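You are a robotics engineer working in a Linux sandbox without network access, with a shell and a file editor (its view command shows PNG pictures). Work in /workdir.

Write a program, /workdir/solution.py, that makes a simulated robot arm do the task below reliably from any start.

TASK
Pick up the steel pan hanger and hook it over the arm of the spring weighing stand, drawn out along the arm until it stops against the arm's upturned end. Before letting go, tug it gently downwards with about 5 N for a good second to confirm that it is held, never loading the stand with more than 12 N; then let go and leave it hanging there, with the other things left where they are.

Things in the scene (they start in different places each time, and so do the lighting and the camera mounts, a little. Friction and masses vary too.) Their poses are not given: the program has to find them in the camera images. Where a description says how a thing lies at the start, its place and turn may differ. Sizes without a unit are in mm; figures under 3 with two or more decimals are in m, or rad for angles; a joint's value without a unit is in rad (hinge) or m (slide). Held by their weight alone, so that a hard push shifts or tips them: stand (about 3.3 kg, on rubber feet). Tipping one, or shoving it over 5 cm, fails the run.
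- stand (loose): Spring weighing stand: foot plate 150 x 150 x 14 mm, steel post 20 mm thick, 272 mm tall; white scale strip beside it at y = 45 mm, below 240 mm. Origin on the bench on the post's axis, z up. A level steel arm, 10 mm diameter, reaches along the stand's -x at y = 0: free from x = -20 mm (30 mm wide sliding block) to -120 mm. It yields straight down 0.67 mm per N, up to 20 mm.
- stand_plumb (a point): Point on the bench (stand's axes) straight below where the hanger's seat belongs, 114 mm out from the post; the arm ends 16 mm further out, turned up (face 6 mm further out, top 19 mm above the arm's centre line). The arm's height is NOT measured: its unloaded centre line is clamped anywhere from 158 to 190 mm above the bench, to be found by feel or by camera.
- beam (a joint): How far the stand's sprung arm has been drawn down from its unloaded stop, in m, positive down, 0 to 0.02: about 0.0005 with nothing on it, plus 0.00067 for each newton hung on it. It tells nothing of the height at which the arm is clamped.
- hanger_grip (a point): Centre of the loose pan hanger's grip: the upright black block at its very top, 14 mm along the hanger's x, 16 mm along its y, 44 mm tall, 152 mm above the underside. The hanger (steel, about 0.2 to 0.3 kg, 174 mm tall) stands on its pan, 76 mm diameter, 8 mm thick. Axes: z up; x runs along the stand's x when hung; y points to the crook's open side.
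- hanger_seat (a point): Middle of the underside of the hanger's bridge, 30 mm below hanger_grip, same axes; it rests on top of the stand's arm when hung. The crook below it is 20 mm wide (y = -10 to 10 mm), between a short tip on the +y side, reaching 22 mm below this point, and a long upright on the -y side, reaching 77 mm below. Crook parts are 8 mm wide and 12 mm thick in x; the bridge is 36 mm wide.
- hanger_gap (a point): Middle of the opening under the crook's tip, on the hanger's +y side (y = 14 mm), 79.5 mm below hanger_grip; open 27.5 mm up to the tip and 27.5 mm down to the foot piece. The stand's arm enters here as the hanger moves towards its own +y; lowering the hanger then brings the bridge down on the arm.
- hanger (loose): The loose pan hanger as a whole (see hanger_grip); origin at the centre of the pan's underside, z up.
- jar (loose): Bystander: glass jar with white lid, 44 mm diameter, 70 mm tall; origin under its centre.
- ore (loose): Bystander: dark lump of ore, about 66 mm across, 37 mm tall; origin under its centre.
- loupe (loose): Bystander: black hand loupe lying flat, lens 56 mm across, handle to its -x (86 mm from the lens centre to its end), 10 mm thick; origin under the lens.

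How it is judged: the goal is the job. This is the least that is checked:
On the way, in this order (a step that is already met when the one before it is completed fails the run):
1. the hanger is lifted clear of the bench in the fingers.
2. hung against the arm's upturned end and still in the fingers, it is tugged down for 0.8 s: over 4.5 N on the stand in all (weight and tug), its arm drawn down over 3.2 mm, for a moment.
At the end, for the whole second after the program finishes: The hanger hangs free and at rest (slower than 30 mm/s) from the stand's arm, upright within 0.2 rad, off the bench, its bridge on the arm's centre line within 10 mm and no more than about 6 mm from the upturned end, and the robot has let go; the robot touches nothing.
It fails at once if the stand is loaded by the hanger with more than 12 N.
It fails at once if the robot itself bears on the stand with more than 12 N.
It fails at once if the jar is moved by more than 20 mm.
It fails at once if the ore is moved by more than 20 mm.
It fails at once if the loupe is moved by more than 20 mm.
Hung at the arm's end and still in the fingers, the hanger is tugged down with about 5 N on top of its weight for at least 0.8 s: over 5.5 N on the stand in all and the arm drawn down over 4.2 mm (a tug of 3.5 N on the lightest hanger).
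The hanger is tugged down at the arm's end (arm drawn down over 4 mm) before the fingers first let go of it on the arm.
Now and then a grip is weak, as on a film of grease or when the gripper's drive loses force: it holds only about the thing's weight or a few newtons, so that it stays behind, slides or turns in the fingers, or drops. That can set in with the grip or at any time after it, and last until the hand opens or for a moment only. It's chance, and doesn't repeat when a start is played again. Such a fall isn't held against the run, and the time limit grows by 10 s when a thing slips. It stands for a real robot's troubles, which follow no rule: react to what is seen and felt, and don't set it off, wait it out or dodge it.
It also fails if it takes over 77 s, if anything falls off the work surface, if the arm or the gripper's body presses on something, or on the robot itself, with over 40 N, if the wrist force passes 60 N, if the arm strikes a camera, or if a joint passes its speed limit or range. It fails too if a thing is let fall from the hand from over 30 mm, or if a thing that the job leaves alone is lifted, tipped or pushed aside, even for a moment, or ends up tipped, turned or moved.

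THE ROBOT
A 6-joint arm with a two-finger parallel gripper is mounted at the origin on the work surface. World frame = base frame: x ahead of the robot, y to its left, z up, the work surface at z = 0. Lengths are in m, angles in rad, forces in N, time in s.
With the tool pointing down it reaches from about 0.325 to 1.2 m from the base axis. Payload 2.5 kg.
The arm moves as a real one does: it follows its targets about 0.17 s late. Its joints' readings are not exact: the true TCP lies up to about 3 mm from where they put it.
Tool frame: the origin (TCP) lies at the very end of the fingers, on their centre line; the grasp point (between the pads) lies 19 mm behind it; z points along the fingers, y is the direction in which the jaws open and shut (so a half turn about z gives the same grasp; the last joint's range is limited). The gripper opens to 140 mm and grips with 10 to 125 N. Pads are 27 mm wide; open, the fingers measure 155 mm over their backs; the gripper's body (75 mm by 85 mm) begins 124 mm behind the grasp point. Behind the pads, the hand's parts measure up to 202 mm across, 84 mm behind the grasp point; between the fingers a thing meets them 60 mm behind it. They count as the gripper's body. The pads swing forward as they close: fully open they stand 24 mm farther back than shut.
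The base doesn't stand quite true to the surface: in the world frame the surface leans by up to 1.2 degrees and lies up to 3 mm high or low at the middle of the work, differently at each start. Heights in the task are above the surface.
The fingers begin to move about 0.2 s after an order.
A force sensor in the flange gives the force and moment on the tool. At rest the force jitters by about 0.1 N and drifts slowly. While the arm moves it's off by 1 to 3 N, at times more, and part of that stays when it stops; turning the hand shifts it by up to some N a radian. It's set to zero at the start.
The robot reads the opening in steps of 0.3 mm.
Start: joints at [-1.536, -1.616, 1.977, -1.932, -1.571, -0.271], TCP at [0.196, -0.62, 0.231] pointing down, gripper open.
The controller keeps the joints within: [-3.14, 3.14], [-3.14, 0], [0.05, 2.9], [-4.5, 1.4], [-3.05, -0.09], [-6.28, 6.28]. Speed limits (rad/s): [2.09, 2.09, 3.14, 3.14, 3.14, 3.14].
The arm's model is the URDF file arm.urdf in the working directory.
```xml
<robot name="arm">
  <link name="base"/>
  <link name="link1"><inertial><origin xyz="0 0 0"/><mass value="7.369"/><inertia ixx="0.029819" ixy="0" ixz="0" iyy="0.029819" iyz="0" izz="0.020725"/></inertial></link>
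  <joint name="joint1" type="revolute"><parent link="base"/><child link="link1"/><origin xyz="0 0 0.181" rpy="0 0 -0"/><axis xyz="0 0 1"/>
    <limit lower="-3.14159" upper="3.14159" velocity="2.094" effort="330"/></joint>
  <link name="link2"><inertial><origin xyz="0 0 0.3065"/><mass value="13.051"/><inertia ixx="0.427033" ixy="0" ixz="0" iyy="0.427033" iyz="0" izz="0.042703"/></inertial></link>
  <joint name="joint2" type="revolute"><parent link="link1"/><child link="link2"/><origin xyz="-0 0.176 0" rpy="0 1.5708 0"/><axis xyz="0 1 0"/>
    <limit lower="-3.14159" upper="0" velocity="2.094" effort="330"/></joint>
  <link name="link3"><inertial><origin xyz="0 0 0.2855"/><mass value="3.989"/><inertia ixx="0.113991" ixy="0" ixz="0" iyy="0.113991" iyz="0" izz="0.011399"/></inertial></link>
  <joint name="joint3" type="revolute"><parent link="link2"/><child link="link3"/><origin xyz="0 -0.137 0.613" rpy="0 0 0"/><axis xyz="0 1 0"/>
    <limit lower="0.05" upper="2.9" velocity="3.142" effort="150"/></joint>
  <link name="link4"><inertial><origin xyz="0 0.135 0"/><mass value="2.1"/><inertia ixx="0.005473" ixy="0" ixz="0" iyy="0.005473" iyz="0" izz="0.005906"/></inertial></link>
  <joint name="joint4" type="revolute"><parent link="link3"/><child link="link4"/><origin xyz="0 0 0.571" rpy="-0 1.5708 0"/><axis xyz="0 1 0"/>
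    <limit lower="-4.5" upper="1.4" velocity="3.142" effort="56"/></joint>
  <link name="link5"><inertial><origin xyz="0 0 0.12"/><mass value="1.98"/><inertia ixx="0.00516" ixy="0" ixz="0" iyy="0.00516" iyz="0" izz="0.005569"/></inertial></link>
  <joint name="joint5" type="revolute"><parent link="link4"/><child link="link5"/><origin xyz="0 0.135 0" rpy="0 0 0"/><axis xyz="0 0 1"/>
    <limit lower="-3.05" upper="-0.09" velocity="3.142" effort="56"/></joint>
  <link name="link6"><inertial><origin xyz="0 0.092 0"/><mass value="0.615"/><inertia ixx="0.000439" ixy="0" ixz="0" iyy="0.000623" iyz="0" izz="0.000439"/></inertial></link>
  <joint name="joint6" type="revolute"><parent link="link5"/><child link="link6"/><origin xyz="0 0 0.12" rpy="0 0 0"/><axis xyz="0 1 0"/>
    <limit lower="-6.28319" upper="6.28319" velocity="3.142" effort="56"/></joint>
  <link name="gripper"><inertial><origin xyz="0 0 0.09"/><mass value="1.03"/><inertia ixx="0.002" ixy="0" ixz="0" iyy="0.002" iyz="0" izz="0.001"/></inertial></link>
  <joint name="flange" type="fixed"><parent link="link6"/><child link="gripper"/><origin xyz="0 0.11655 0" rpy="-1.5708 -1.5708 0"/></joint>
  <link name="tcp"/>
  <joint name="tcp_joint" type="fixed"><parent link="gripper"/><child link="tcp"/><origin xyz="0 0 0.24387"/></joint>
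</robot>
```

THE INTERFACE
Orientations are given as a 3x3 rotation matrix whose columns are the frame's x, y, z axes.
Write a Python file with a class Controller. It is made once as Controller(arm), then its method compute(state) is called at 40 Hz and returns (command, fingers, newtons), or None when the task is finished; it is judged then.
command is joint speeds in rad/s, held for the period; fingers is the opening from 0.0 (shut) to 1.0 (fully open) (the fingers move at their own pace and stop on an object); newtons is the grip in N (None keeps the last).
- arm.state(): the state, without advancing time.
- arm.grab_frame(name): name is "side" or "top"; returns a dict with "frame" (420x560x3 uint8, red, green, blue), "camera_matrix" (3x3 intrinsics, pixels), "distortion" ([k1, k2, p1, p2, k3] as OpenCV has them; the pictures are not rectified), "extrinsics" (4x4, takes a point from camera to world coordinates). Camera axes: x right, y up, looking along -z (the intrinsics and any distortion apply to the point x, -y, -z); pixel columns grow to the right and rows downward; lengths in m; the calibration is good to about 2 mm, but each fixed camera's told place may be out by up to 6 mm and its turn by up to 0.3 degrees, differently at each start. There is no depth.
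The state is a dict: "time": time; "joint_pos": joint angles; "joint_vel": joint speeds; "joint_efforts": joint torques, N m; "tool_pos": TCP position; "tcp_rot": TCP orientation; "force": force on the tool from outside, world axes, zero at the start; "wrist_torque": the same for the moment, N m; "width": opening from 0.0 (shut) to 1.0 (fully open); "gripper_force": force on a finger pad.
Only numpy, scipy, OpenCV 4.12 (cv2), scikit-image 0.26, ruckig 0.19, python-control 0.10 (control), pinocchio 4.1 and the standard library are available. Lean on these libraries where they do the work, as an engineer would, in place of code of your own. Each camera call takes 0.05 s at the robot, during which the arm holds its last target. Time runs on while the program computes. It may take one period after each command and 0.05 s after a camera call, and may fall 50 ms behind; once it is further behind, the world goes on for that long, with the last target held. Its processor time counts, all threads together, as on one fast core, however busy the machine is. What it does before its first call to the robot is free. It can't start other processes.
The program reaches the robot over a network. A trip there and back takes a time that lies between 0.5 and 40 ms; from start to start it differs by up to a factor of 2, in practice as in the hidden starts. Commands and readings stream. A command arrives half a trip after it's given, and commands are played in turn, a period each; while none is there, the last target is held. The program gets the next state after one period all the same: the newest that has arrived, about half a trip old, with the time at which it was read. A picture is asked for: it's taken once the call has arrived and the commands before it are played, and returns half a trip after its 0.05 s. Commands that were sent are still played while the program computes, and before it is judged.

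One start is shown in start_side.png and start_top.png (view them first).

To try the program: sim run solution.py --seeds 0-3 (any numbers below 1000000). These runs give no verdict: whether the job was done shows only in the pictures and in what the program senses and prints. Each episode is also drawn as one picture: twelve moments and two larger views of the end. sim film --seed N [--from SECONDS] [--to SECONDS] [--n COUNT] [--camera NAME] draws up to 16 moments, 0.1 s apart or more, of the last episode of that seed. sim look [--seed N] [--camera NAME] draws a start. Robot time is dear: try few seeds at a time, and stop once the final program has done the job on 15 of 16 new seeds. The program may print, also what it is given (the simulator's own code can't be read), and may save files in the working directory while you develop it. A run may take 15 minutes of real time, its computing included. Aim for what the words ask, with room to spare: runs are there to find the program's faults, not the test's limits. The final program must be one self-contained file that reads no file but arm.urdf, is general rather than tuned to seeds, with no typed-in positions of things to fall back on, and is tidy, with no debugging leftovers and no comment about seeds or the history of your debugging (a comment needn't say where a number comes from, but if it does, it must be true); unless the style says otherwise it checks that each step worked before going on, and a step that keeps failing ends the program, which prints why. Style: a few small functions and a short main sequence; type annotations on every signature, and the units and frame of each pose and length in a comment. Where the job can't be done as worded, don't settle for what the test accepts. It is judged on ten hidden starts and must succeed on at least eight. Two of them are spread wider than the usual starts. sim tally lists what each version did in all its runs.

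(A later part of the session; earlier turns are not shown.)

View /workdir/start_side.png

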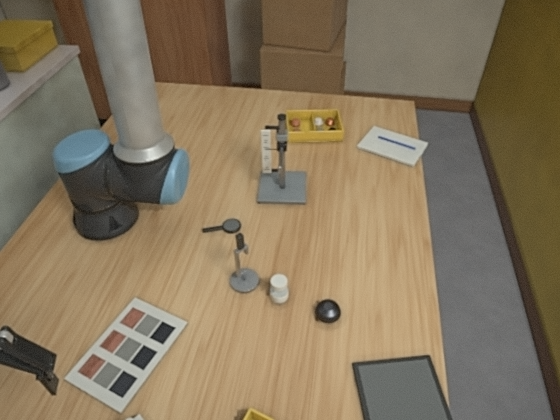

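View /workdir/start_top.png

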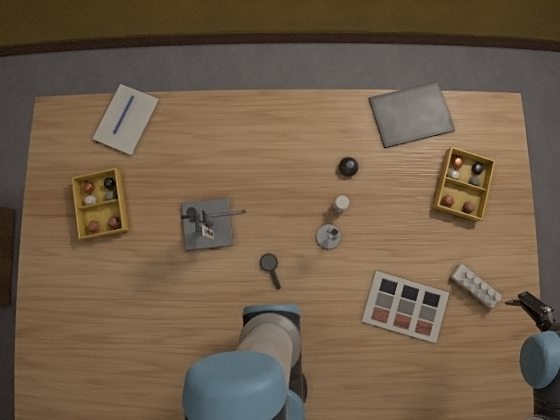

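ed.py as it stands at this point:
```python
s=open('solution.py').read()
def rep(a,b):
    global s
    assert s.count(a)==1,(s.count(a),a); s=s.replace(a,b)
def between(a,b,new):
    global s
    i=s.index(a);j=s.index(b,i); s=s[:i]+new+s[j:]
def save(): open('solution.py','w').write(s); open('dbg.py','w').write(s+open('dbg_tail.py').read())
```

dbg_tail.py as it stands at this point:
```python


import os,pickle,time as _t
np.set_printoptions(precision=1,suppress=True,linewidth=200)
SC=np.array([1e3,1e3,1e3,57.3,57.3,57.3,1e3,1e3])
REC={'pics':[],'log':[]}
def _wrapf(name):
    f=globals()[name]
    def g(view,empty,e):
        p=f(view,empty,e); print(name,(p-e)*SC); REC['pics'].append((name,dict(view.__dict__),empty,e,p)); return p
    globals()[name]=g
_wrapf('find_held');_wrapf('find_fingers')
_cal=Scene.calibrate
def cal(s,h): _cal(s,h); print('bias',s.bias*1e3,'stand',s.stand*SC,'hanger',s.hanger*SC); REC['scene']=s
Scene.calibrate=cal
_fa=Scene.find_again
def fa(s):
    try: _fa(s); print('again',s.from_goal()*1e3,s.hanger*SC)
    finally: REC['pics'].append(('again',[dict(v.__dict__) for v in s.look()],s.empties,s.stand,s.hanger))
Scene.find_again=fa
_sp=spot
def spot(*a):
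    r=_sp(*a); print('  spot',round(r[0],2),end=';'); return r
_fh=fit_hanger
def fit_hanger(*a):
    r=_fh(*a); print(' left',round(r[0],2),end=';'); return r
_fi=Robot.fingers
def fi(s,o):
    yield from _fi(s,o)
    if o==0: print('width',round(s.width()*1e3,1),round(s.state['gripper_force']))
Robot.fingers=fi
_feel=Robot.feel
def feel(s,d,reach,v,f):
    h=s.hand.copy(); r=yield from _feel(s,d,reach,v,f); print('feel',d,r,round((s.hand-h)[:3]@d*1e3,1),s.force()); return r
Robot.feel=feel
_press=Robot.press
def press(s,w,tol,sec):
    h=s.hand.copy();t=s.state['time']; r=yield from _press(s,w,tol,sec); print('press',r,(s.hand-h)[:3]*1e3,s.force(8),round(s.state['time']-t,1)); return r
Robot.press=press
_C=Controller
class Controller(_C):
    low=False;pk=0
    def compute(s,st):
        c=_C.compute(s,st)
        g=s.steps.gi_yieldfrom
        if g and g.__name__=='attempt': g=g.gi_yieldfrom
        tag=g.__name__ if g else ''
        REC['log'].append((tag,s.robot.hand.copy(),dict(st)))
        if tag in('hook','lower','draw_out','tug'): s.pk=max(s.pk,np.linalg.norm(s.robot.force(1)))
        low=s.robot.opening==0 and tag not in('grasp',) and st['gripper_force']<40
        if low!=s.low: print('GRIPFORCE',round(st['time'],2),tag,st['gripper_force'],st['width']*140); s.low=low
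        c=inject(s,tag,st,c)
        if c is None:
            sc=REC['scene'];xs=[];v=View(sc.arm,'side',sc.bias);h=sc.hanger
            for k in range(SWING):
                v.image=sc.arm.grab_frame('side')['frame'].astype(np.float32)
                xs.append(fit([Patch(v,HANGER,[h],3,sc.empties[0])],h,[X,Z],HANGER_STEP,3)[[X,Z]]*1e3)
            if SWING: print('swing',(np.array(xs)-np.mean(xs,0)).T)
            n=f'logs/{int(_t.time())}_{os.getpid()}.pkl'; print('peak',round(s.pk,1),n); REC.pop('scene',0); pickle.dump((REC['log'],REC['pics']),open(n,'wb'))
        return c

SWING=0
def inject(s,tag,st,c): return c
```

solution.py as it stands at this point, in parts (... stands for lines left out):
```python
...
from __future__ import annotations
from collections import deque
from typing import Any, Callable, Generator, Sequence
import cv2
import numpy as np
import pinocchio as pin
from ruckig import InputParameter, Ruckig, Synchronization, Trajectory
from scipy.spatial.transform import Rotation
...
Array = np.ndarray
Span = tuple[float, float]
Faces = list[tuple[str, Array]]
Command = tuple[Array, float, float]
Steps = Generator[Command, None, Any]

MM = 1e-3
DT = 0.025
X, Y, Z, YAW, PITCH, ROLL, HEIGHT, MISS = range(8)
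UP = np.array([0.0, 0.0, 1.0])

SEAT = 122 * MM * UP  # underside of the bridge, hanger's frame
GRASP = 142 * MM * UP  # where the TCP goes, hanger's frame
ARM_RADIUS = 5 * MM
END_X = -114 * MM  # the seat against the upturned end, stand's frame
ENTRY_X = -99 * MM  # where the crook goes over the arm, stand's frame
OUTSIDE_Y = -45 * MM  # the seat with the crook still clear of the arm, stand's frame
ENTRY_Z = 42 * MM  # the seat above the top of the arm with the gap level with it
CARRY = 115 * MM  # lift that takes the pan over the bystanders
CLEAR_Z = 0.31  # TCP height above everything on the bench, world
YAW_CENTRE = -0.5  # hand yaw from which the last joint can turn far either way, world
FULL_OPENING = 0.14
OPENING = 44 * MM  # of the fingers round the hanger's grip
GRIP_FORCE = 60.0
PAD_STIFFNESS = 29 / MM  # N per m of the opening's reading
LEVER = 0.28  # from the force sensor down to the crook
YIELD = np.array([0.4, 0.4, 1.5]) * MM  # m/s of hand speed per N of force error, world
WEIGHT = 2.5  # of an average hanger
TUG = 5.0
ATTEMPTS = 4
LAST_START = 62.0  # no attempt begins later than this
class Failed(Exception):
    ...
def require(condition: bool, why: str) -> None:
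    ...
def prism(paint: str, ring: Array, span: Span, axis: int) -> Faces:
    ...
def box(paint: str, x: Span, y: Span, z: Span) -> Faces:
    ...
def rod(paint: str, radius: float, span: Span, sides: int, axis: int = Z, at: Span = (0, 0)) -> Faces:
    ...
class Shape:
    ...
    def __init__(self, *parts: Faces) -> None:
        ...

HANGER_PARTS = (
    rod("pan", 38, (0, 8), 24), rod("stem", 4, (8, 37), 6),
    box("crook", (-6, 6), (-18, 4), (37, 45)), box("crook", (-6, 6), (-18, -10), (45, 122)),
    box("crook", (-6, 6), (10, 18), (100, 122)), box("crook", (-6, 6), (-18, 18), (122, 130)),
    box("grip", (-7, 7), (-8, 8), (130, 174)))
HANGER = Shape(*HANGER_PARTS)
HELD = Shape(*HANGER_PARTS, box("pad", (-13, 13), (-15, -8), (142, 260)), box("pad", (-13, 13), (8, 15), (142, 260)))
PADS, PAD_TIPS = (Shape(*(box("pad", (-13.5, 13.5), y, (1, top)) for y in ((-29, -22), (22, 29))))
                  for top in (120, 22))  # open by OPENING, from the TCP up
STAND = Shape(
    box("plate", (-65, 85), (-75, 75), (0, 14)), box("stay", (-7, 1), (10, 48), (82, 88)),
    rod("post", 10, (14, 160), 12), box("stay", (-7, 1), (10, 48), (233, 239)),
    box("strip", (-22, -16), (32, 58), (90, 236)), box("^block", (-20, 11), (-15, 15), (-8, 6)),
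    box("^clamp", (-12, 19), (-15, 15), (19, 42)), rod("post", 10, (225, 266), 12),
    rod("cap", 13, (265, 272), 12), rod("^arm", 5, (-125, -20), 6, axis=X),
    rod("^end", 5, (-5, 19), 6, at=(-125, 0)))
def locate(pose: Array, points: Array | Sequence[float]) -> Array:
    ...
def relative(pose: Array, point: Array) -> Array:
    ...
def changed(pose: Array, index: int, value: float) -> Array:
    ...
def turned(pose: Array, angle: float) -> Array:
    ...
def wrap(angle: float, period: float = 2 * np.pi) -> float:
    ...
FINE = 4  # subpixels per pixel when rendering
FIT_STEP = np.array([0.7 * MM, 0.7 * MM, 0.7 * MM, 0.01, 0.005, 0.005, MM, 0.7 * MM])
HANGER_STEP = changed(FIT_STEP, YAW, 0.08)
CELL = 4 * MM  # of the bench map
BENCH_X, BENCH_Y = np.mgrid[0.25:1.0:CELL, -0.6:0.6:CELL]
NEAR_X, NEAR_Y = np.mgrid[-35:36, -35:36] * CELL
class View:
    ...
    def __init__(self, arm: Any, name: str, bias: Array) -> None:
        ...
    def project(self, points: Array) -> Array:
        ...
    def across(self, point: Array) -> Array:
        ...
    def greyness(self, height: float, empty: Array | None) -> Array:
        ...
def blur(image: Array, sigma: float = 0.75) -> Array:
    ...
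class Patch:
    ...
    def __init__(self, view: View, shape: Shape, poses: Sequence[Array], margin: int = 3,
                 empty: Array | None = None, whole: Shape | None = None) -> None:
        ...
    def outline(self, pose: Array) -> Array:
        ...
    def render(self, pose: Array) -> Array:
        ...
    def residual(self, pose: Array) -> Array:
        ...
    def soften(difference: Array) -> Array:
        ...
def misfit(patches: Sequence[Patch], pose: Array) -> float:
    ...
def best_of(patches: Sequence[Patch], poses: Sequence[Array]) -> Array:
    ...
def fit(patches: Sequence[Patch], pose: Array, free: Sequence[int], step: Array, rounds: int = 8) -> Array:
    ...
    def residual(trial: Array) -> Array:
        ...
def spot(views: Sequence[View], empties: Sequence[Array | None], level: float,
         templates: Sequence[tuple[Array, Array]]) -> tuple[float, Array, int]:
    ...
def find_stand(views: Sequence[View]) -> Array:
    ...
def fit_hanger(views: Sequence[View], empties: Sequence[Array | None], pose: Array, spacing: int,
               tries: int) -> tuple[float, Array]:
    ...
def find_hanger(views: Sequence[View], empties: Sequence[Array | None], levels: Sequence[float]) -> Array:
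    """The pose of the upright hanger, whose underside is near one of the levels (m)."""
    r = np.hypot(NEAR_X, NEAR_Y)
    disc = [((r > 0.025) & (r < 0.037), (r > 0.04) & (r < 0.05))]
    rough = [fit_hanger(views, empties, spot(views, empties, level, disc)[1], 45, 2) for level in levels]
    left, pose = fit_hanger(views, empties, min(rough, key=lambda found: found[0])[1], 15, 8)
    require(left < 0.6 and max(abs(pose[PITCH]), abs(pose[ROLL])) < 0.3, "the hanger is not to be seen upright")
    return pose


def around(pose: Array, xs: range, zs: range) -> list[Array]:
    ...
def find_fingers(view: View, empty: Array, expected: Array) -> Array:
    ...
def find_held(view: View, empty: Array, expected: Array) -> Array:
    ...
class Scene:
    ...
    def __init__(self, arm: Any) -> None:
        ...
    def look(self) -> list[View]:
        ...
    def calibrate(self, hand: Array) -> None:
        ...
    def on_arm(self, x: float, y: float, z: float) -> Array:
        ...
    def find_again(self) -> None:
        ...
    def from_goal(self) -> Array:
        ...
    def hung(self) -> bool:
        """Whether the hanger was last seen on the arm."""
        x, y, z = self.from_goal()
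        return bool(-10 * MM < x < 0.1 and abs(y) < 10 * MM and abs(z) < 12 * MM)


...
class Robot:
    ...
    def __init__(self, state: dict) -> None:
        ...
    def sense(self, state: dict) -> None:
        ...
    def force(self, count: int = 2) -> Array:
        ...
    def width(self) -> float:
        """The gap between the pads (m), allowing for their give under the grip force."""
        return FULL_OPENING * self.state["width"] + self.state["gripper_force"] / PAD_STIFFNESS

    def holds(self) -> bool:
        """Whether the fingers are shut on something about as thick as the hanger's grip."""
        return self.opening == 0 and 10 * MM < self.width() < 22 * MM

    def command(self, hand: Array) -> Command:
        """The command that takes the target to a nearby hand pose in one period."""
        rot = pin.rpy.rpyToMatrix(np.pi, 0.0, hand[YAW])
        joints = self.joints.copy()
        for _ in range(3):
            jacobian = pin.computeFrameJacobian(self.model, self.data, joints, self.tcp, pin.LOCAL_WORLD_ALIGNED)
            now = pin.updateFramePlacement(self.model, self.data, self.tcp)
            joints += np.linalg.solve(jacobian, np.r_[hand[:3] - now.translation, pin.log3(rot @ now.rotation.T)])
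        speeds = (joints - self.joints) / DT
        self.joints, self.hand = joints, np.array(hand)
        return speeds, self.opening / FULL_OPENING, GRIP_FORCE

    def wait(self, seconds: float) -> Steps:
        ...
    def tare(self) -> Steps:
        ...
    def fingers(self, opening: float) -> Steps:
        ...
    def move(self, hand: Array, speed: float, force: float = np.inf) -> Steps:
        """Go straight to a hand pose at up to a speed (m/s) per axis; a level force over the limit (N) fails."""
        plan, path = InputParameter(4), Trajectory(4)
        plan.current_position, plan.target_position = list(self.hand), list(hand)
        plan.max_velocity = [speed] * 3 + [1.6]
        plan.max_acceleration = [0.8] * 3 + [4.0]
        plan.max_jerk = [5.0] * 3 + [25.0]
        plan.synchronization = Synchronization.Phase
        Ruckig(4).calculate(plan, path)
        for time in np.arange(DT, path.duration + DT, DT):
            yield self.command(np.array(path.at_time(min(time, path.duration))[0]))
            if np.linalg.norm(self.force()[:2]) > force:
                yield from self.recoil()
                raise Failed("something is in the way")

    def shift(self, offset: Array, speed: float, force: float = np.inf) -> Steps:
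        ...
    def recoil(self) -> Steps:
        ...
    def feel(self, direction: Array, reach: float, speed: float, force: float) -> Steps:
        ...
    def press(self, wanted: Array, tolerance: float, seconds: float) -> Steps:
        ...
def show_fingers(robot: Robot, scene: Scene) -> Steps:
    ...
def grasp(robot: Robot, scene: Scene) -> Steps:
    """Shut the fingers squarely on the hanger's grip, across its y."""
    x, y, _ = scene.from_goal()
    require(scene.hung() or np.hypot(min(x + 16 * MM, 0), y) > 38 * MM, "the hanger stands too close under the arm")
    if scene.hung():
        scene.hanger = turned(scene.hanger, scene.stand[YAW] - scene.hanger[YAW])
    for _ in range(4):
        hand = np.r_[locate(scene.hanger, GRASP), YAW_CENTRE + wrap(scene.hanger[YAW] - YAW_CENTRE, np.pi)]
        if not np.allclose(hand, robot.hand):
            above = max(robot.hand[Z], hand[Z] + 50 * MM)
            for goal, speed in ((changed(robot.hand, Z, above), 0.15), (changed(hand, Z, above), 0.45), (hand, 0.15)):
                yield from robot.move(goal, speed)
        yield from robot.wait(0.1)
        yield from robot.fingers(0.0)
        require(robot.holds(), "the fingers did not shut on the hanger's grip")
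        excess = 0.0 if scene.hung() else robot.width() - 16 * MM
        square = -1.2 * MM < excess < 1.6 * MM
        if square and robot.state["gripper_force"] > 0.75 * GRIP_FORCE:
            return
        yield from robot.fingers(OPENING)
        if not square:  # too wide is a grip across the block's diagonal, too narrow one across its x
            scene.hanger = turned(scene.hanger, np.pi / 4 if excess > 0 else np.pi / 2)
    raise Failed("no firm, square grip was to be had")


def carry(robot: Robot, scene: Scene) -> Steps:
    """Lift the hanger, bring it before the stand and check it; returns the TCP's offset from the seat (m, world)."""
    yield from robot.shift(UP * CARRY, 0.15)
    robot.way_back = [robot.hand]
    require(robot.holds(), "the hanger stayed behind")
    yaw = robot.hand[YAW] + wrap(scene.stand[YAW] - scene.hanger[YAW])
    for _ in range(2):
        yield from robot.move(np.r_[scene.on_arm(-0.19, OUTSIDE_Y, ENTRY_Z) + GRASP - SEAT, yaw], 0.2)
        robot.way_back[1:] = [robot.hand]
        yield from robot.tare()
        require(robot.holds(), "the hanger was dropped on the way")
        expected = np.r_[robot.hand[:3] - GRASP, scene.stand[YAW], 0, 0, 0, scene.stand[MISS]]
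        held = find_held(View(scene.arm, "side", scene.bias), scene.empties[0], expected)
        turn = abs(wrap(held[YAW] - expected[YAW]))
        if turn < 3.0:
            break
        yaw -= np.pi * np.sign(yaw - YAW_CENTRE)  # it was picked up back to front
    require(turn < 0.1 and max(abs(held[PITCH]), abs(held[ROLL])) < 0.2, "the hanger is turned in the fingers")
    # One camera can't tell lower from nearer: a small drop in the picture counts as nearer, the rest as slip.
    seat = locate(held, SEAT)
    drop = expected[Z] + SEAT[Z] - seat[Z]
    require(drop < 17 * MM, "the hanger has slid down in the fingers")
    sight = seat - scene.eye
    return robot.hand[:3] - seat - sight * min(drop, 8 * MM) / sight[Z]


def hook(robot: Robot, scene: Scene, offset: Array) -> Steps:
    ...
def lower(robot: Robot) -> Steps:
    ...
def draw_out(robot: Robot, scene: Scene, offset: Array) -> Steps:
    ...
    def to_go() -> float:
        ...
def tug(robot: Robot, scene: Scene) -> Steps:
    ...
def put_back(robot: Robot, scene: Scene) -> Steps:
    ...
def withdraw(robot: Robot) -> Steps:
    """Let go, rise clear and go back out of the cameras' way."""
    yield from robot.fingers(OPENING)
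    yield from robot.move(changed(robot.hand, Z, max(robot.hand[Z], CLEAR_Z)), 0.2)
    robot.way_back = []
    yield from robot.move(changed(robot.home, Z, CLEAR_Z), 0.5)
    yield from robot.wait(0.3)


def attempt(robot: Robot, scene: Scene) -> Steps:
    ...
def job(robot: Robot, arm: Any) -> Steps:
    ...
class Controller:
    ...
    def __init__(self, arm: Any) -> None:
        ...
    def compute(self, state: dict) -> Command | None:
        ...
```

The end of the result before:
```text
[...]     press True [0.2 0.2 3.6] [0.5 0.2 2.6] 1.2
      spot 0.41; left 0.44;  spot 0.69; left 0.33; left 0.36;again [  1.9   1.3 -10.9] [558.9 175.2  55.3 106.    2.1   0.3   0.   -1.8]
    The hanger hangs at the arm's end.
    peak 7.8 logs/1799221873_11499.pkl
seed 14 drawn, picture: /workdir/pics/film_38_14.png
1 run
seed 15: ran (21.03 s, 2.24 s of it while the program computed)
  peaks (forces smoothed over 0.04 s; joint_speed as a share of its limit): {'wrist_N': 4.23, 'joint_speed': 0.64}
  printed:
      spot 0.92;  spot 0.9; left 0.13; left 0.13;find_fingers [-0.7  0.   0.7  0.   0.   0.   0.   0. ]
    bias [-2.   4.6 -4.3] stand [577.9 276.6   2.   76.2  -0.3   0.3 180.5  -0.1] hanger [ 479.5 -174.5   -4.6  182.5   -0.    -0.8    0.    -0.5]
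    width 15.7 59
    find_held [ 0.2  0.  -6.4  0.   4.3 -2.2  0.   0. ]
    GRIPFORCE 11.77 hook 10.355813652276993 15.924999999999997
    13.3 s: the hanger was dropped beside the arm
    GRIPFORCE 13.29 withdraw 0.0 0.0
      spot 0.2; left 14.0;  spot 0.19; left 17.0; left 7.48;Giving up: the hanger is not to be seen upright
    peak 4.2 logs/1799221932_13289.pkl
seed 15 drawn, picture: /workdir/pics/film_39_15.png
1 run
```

```bash
cd /workdir; sim film --seed 12 --from 11.3 --to 12.8 --n 16; sim film --seed 15 --from 11.5 --to 13 --n 16; python - <<'E'
import pickle,glob,cv2,numpy as np
o=[]
for k in('8215','8216','13289','11499'):
    _,p=pickle.load(open(glob.glob(f'logs/*_{k}.pkl')[0],'rb'));d=p[-1][1]
    o.append(np.vstack([cv2.resize(d[0]['image'][100:350,200:400],None,fx=2.4,fy=2.4),cv2.resize(d[1]['image'][130:300,180:380],None,fx=2.4,fy=2.4)]))
cv2.imwrite('pics/z.png',np.hstack(o)[...,::-1].astype(np.uint8))
E
ls -t pics | head -4
```

View /workdir/pics/z.png

```text
picture: /workdir/pics/part_0_12.png
picture: /workdir/pics/part_1_15.png
z.png
part_1_15.png
part_0_12.png
film_39_15.png
```

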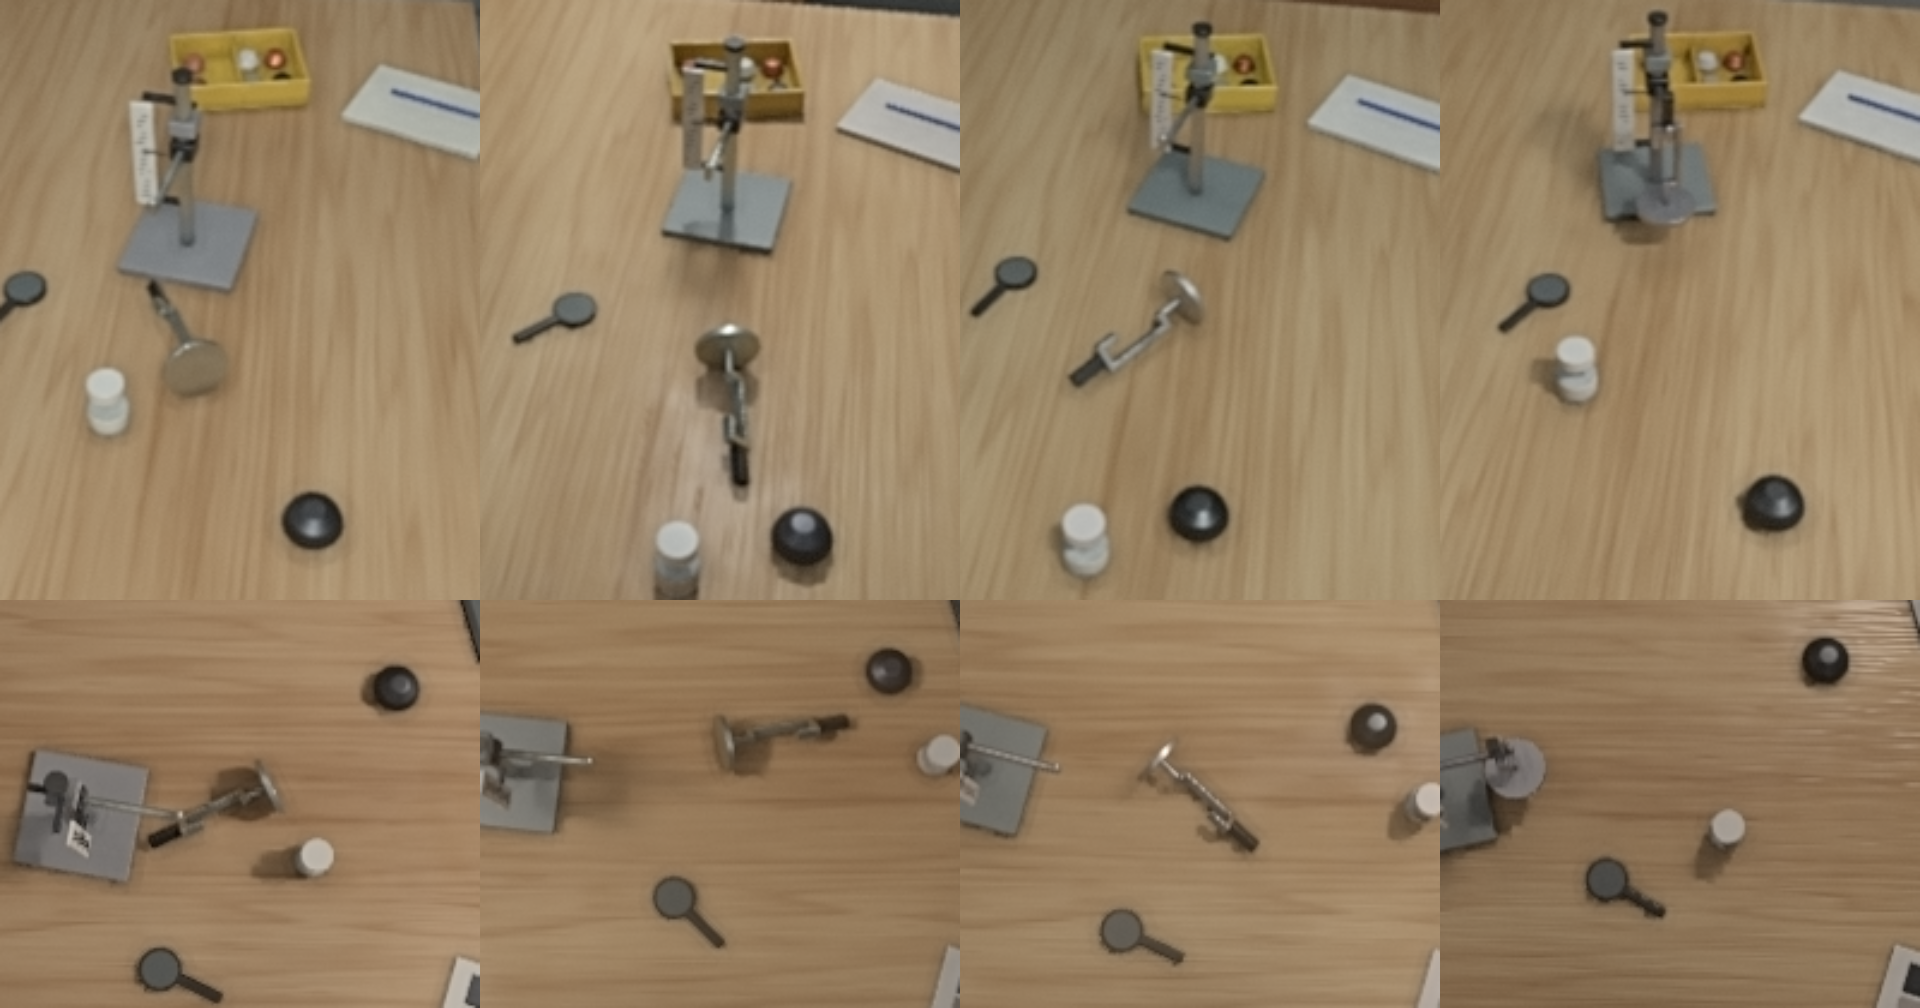

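View /workdir/pics/part_1_15.png

View /workdir/pics/part_0_12.png

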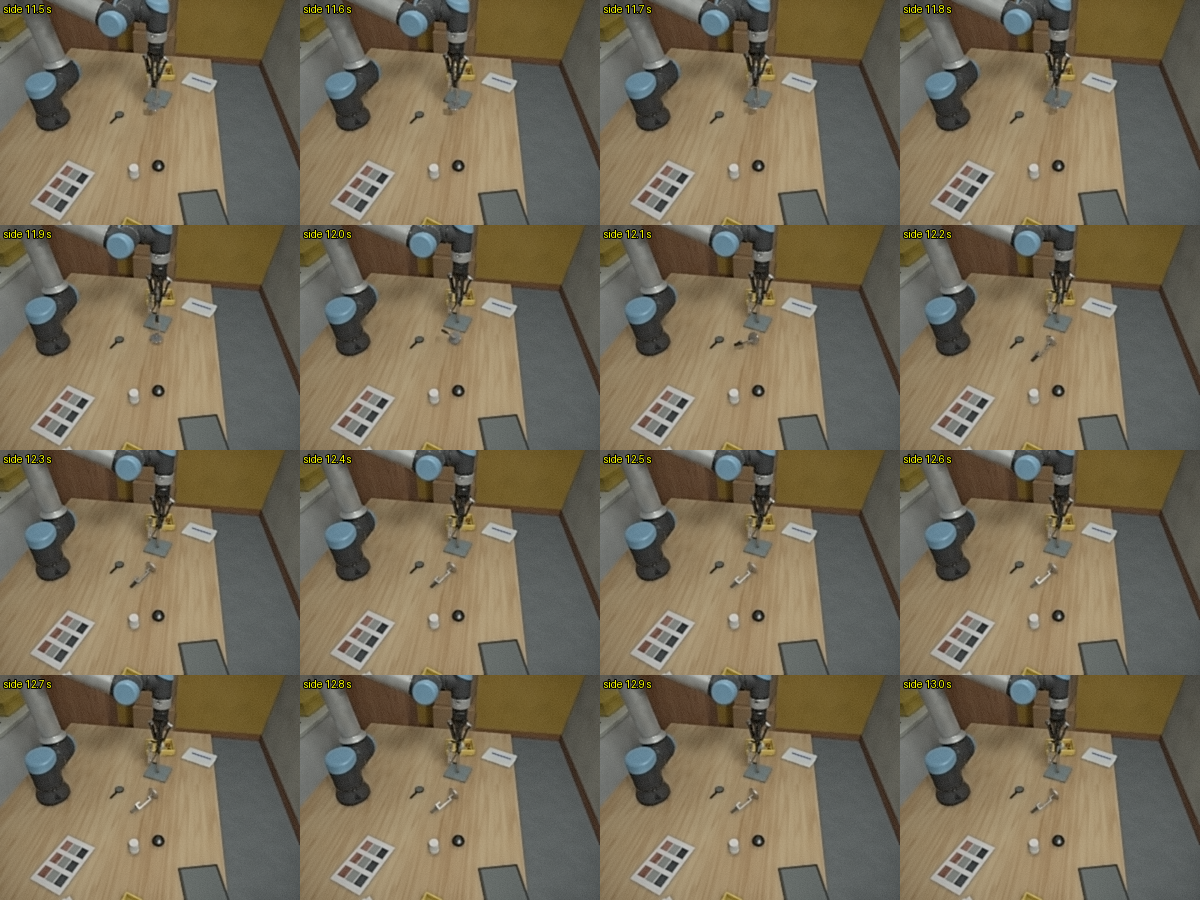

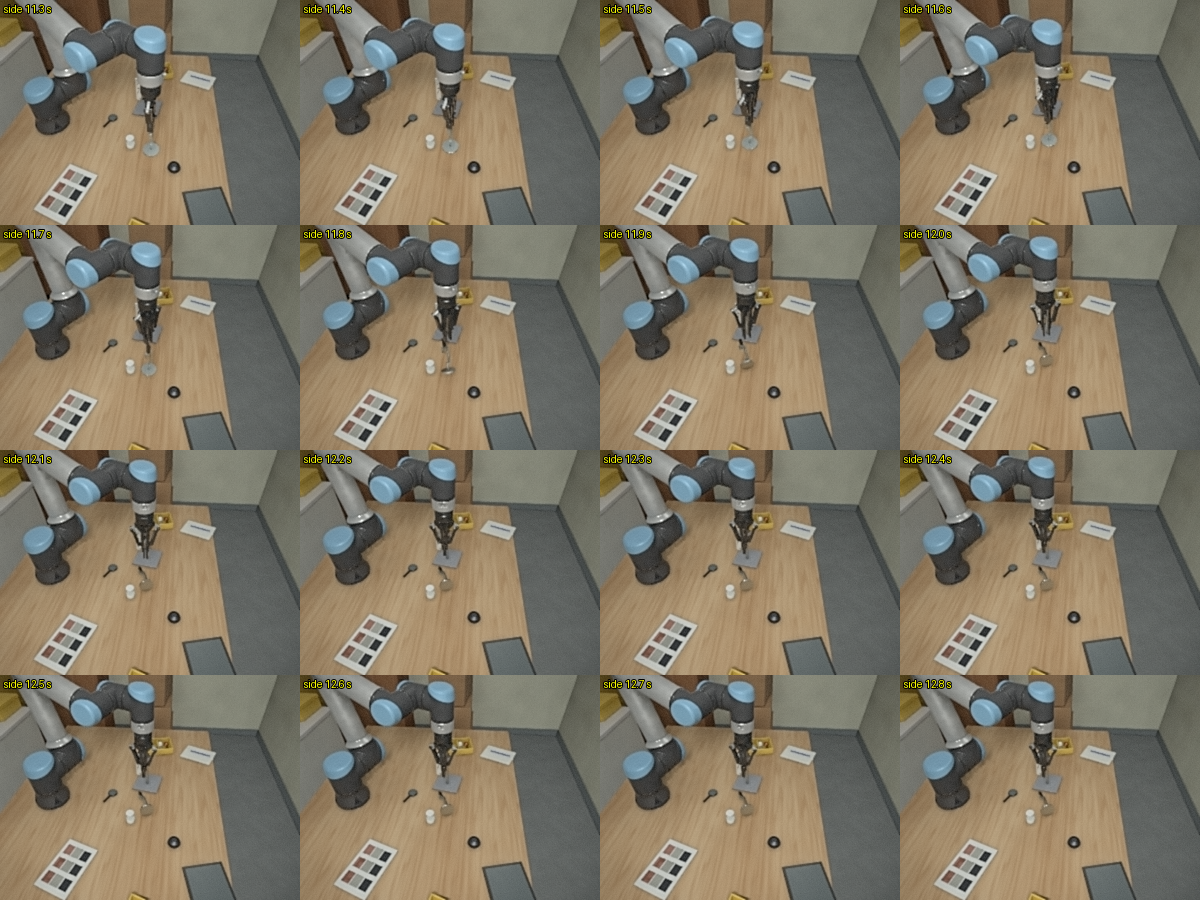

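```bash
cd /workdir; python - <<'E'
from ed import *
rep("    def command(",'''    def firm(self) -> bool:
        """Whether the pads press about as hard as they were told to."""
        return self.state["gripper_force"] > 0.8 * GRIP_FORCE

    def command(''')
rep('robot.state["gripper_force"] > 0.75 * GRIP_FORCE','robot.firm()')
rep('''    require(robot.holds(), "the hanger stayed behind")
''','''    require(robot.holds(), "the hanger stayed behind")
    require(robot.firm(), "the grip weakened in the lift")
''')
rep('''        require(robot.holds(), "the hanger was dropped on the way")
''','''        require(robot.holds(), "the hanger was dropped on the way")
        require(robot.firm(), "the grip weakened on the way")
''')
rep("abs(z) < 12 * MM","abs(z) < 20 * MM");rep("left < 0.6","left < 0.7")
rep("[speed] * 3 + [1.6]","[speed] * 3 + [1.4]")
rep("CLEAR_Z), 0.5)","CLEAR_Z), 0.4)");s=s.replace("0.45)","0.4)")
rep("GRASP = 142","GRASP = 140");s=s.replace("(142, 260)","(140, 260)")
import ed; ed.s=s
save()
d=open('dbg.py').read()
open('dbg_weak.py','w').write(d+'''
O=[.0150,0]
def inject(s,tag,st,c):
    if c and (tag in('draw_out','tug')):
        O[0]+=np.clip((st['gripper_force']-2.0)*1.2e-6,-1e-5,3e-5); O[1]+=1
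        if O[1]%20==0: print('   inj',tag,round(O[0]*1e3,2),round(st['gripper_force'],1),s.robot.force(),s.robot.hand[:3]*1e3)
        return c[0],O[0]/.14,c[2]
    return c
''')
open('dbg_soft.py','w').write(d+'''
T=[]
def inject(s,tag,st,c):
    if tag=='put_back': T.append(1)
    if c and tag=='carry' and not T and len(s.robot.way_back): return c[0],c[1],10.
    return c
''')
E
grep -n "0\.45\|142" solution.py; sim run dbg_weak.py --seeds 16-17; sim run dbg_soft.py --seeds 18
```

```text
33:GRASP = 142 * MM * UP  # where the TCP goes, hanger's frame
seed 16: ran (39.4 s, 3.84 s of it while the program computed)
  peaks (forces smoothed over 0.04 s; joint_speed as a share of its limit): {'wrist_N': 3.86, 'joint_speed': 0.57}
  printed:
      spot 0.91;  spot 0.93; left 0.16; left 0.16;find_fingers [-2.  0. -6.  0.  0.  0.  0.  0.]
    bias [-0.8 -5.4  1.5] stand [644.   87.4  -1.1  86.8   1.4   0.1 181.8   1.7] hanger [ 599.9 -340.2    3.4  117.7    0.6    0.6    0.     2.7]
    width 16.0 58
    find_held [ 1.1  0.  -2.4  0.   1.7 -1.   0.   0. ]
    feel [-1.   0.1  0. ] True 8.0 [ 1.8 -0.2 -0.1]
    feel [-0. -0. -1.] True 48.1 [-0.9 -0.   4. ]
    GRIPFORCE 21.17 draw_out 33.69573891162872 14.95
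       inj draw_out 15.52 17.6 [ 0.1 -0.1 -0.2] [639.2  -6.8 205.6]
       inj draw_out 15.8 11.1 [ 0.   0.1 -0.3] [639.1  -9.3 205.7]
       inj draw_out 15.97 7.7 [ 0.1 -0.  -0.7] [639.  -11.8 205.8]
       inj draw_out 16.08 5.8 [ 0.1  0.  -0.8] [638.8 -14.3 205.8]
       inj draw_out 16.16 4.6 [ 0.2  0.1 -0.1] [638.7 -16.8 205.9]
       inj draw_out 16.21 3.8 [0.2 0.1 0.1] [638.5 -19.3 206. ]
    feel [-0.1 -1.   0. ] True 13.7 [0.2 1.4 0.3]
       inj draw_out 16.24 1.8 [0.2 1.4 0.3] [638.3 -20.6 205.7]
       inj draw_out 16.2 0.0 [0.1 0.2 2.5] [638.2 -22.1 205.8]
       inj draw_out 16.15 0.0 [0.  0.1 2.7] [638.1 -23.6 205.8]
       inj draw_out 16.1 0.0 [0.1 0.1 2.2] [638.  -25.1 205.8]
       inj draw_out 16.05 0.1 [0.2 0.3 1.8] [637.9 -26.6 205.9]
    feel [-0.1 -1.   0. ] False 6.5 [0.2 0.3 1.5]
       inj tug 16.01 0.1 [0.2 0.3 3.3] [637.9 -27.  203.1]
       inj tug 15.96 0.3 [-0.1  0.1  3.4] [637.9 -27.  200. ]
       inj tug 15.93 0.9 [-0.3  0.1  4.8] [637.9 -27.1 197.4]
       inj tug 15.91 1.3 [-0.4  0.1  5.1] [637.8 -27.2 195.4]
       inj tug 15.9 1.6 [-0.3  0.2  5.7] [637.7 -27.2 194.1]
       inj tug 15.89 1.8 [-0.2  0.3  6.2] [637.7 -27.3 193.1]
       inj tug 15.88 1.9 [-0.2  0.2  6.7] [637.7 -27.4 192.4]
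       inj tug 15.88 1.9 [-0.1  0.2  7. ] [637.6 -27.4 191.8]
       inj tug 15.88 2.0 [-0.   0.2  6.7] [637.6 -27.5 191.3]
    press True [ -0.3  -0.6 -14.7] [0.  0.2 7. ] 4.6
       inj tug 15.88 1.9 [0.3 0.2 6.2] [637.6 -27.5 193.2]
       inj tug 15.88 1.9 [0.8 0.3 3.4] [637.8 -27.4 194.6]
       inj tug 15.87 1.9 [0.4 0.  2.9] [637.9 -27.4 194.9]
    press True [0.3 0.1 3.8] [0.4 0.  2.7] 1.3
    GRIPFORCE 32.44 withdraw 1.8830745108425617 15.924999999999997
      spot 0.47; left 0.45;  spot 0.68; left 0.36; left 0.37;again [ 2.8  0.9 -8.6] [639.6 -22.2  57.8  51.7   0.4  -1.7   0.    4.6]
    The hanger hangs at the arm's end.
    peak 7.6 logs/1799222163_16613.pkl
seed 17: ran (38.14 s, 2.77 s of it while the program computed)
  peaks (forces smoothed over 0.04 s; joint_speed as a share of its limit): {'wrist_N': 5.75, 'joint_speed': 0.5}
  printed:
      spot 0.93;  spot 0.88; left 0.17; left 0.17;find_fingers [-4.  0.  0.  0.  0.  0.  0.  0.]
    bias [-6.3  4.5 -6.6] stand [665.1  95.3   3.3  87.4  -0.1  -0.1 166.4   1.4] hanger [ 421.2 -387.6   -7.2   31.8   -1.    -0.3    0.     0.3]
    width 16.0 58
    find_held [ 1.4  0.   2.9  0.  -0.5  0.2  0.   0. ]
    feel [-1.  0. -0.] True 8.0 [ 2.1 -0.4 -0.8]
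    feel [-0. -0. -1.] True 48.4 [-1.2  0.4  4.6]
    GRIPFORCE 20.58 draw_out 35.51013315258423 14.95
       inj draw_out 15.56 21.0 [-0.2 -0.1 -0.5] [657.9  -6.2 191.9]
       inj draw_out 15.91 13.8 [-0.3  0.  -0.6] [657.8  -8.7 191.9]
       inj draw_out 16.14 9.7 [-0.3 -0.  -1.2] [657.7 -11.2 191.9]
       inj draw_out 16.29 7.2 [-0.2 -0.1 -0.7] [657.6 -13.7 191.9]
       inj draw_out 16.39 5.1 [-0.1 -0.1 -0. ] [657.4 -16.2 191.9]
       inj draw_out 16.45 3.8 [-0.2 -0.  -0.3] [657.3 -18.6 191.9]
    feel [-0. -1. -0.] True 13.4 [-0.3  0.3  1.1]
       inj draw_out 16.46 0.1 [-0.3 -0.1  2. ] [657.1 -19.8 191.6]
       inj draw_out 16.41 0.0 [-0.2 -0.1  2.5] [657.  -21.3 191.6]
       inj draw_out 16.37 0.0 [-0.3 -0.1  2.6] [656.9 -22.8 191.6]
       inj draw_out 16.32 0.0 [-0.3 -0.2  2.7] [656.9 -24.3 191.6]
    feel [-0. -1. -0.] False 5.5 [-0.3 -0.2  1.9]
       inj tug 16.27 0.0 [-0.3 -0.1  1.8] [656.8 -25.2 189.8]
       inj tug 16.22 0.0 [-0.3 -0.   1.8] [656.7 -25.3 185.8]
       inj tug 16.18 0.1 [-0.1 -0.1  3.1] [656.7 -25.4 182.1]
       inj tug 16.13 0.4 [0.1 0.1 3.1] [656.7 -25.5 178.6]
       inj tug 16.11 1.9 [-0.6  0.9  6.8] [656.6 -25.5 176.7]
       inj tug 16.12 2.4 [-0.4  0.9  7.4] [656.5 -25.4 176.3]
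       inj tug 16.13 2.5 [-0.2  0.8  7.5] [656.4 -25.3 176.2]
    press True [ -0.4  -0.2 -15.5] [-0.1  0.6  7.3] 3.7
       inj tug 16.14 2.6 [-0.1  0.6  7.7] [656.4 -25.3 176.4]
       inj tug 16.15 1.5 [ 0.5 -0.1  4.4] [656.4 -25.2 179.3]
       inj tug 16.13 0.8 [ 0.5 -0.2  2.9] [656.6 -25.3 180. ]
    press True [0.2 0.  4. ] [ 0.5 -0.2  2.8] 1.2
    GRIPFORCE 30.48 withdraw 0.7364892713985682 16.25
      spot 0.66; left 0.3;  spot 0.73; left 0.31; left 0.32;again [ 0.1  0.1 -3.6] [656.9 -21.5  48.9  78.3   1.5   0.9   0.    1.4]
    The hanger hangs at the arm's end.
    peak 7.7 logs/1799222158_16612.pkl
seed 16 drawn, picture: /workdir/pics/film_41_16.png
seed 17 drawn, picture: /workdir/pics/film_41_17.png
2 run
seed 18: ran (45.59 s, 6.09 s of it while the program computed)
  peaks (forces smoothed over 0.04 s; joint_speed as a share of its limit): {'wrist_N': 1.62, 'joint_speed': 0.36}
  printed:
      spot 0.91;  spot 0.9; left 0.17; left 0.17;find_fingers [ 16.   0. -16.   0.   0.   0.   0.   0.]
    bias [ 20.9 -12.7   1.3] stand [601.6 211.9  10.5  77.3  -0.6  -0.7 191.2   0.8] hanger [ 404.9 -281.    -0.4  118.3    0.3   -1.2    0.    -0.6]
    width 0.0 0
    7.6 s: the fingers did not shut on the hanger's grip
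    GRIPFORCE 7.62 withdraw 0.0 0.0
    GRIPFORCE 7.64 withdraw 0.0 0.0
      spot 0.93; left 0.17;  spot 0.43; left 0.23; left 0.17;again [-410.1   84.1  -78.9] [ 404.7 -280.9   -0.4  116.4    0.2   -1.1    0.    -0.7]
    width 0.0 0
    17.6 s: the fingers did not shut on the hanger's grip
    GRIPFORCE 17.6 withdraw 0.0 0.0
    GRIPFORCE 17.62 withdraw 0.0 0.0
      spot 0.93; left 0.17;  spot 0.44; left 0.23; left 0.17;again [-410.    84.2  -79.1] [ 404.9 -280.9   -0.6  117.9    0.3   -1.2    0.    -0.8]
    width 0.0 0
    27.7 s: the fingers did not shut on the hanger's grip
    GRIPFORCE 27.73 withdraw 0.0 0.0
    GRIPFORCE 27.76 withdraw 0.0 0.0
      spot 0.93; left 0.17;  spot 0.44; left 0.23; left 0.17;again [-410.2   84.1  -78.8] [ 404.6 -280.9   -0.3  116.2    0.2   -1.1    0.    -0.7]
    width 0.0 0
    38.1 s: the fingers did not shut on the hanger's grip
    GRIPFORCE 38.07 withdraw 0.0 0.0
    GRIPFORCE 38.09 withdraw 0.0 0.0
      spot 0.93; left 0.17;  spot 0.44; left 0.23; left 0.17;again [-410.1   84.1  -79.3] [ 404.7 -280.8   -0.8  118.5    0.2   -1.1    0.    -0.8]
    Giving up: 4 attempts failed
    peak 0 logs/1799222240_20190.pkl
seed 18 drawn, picture: /workdir/pics/film_42_18.png
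1 run
```

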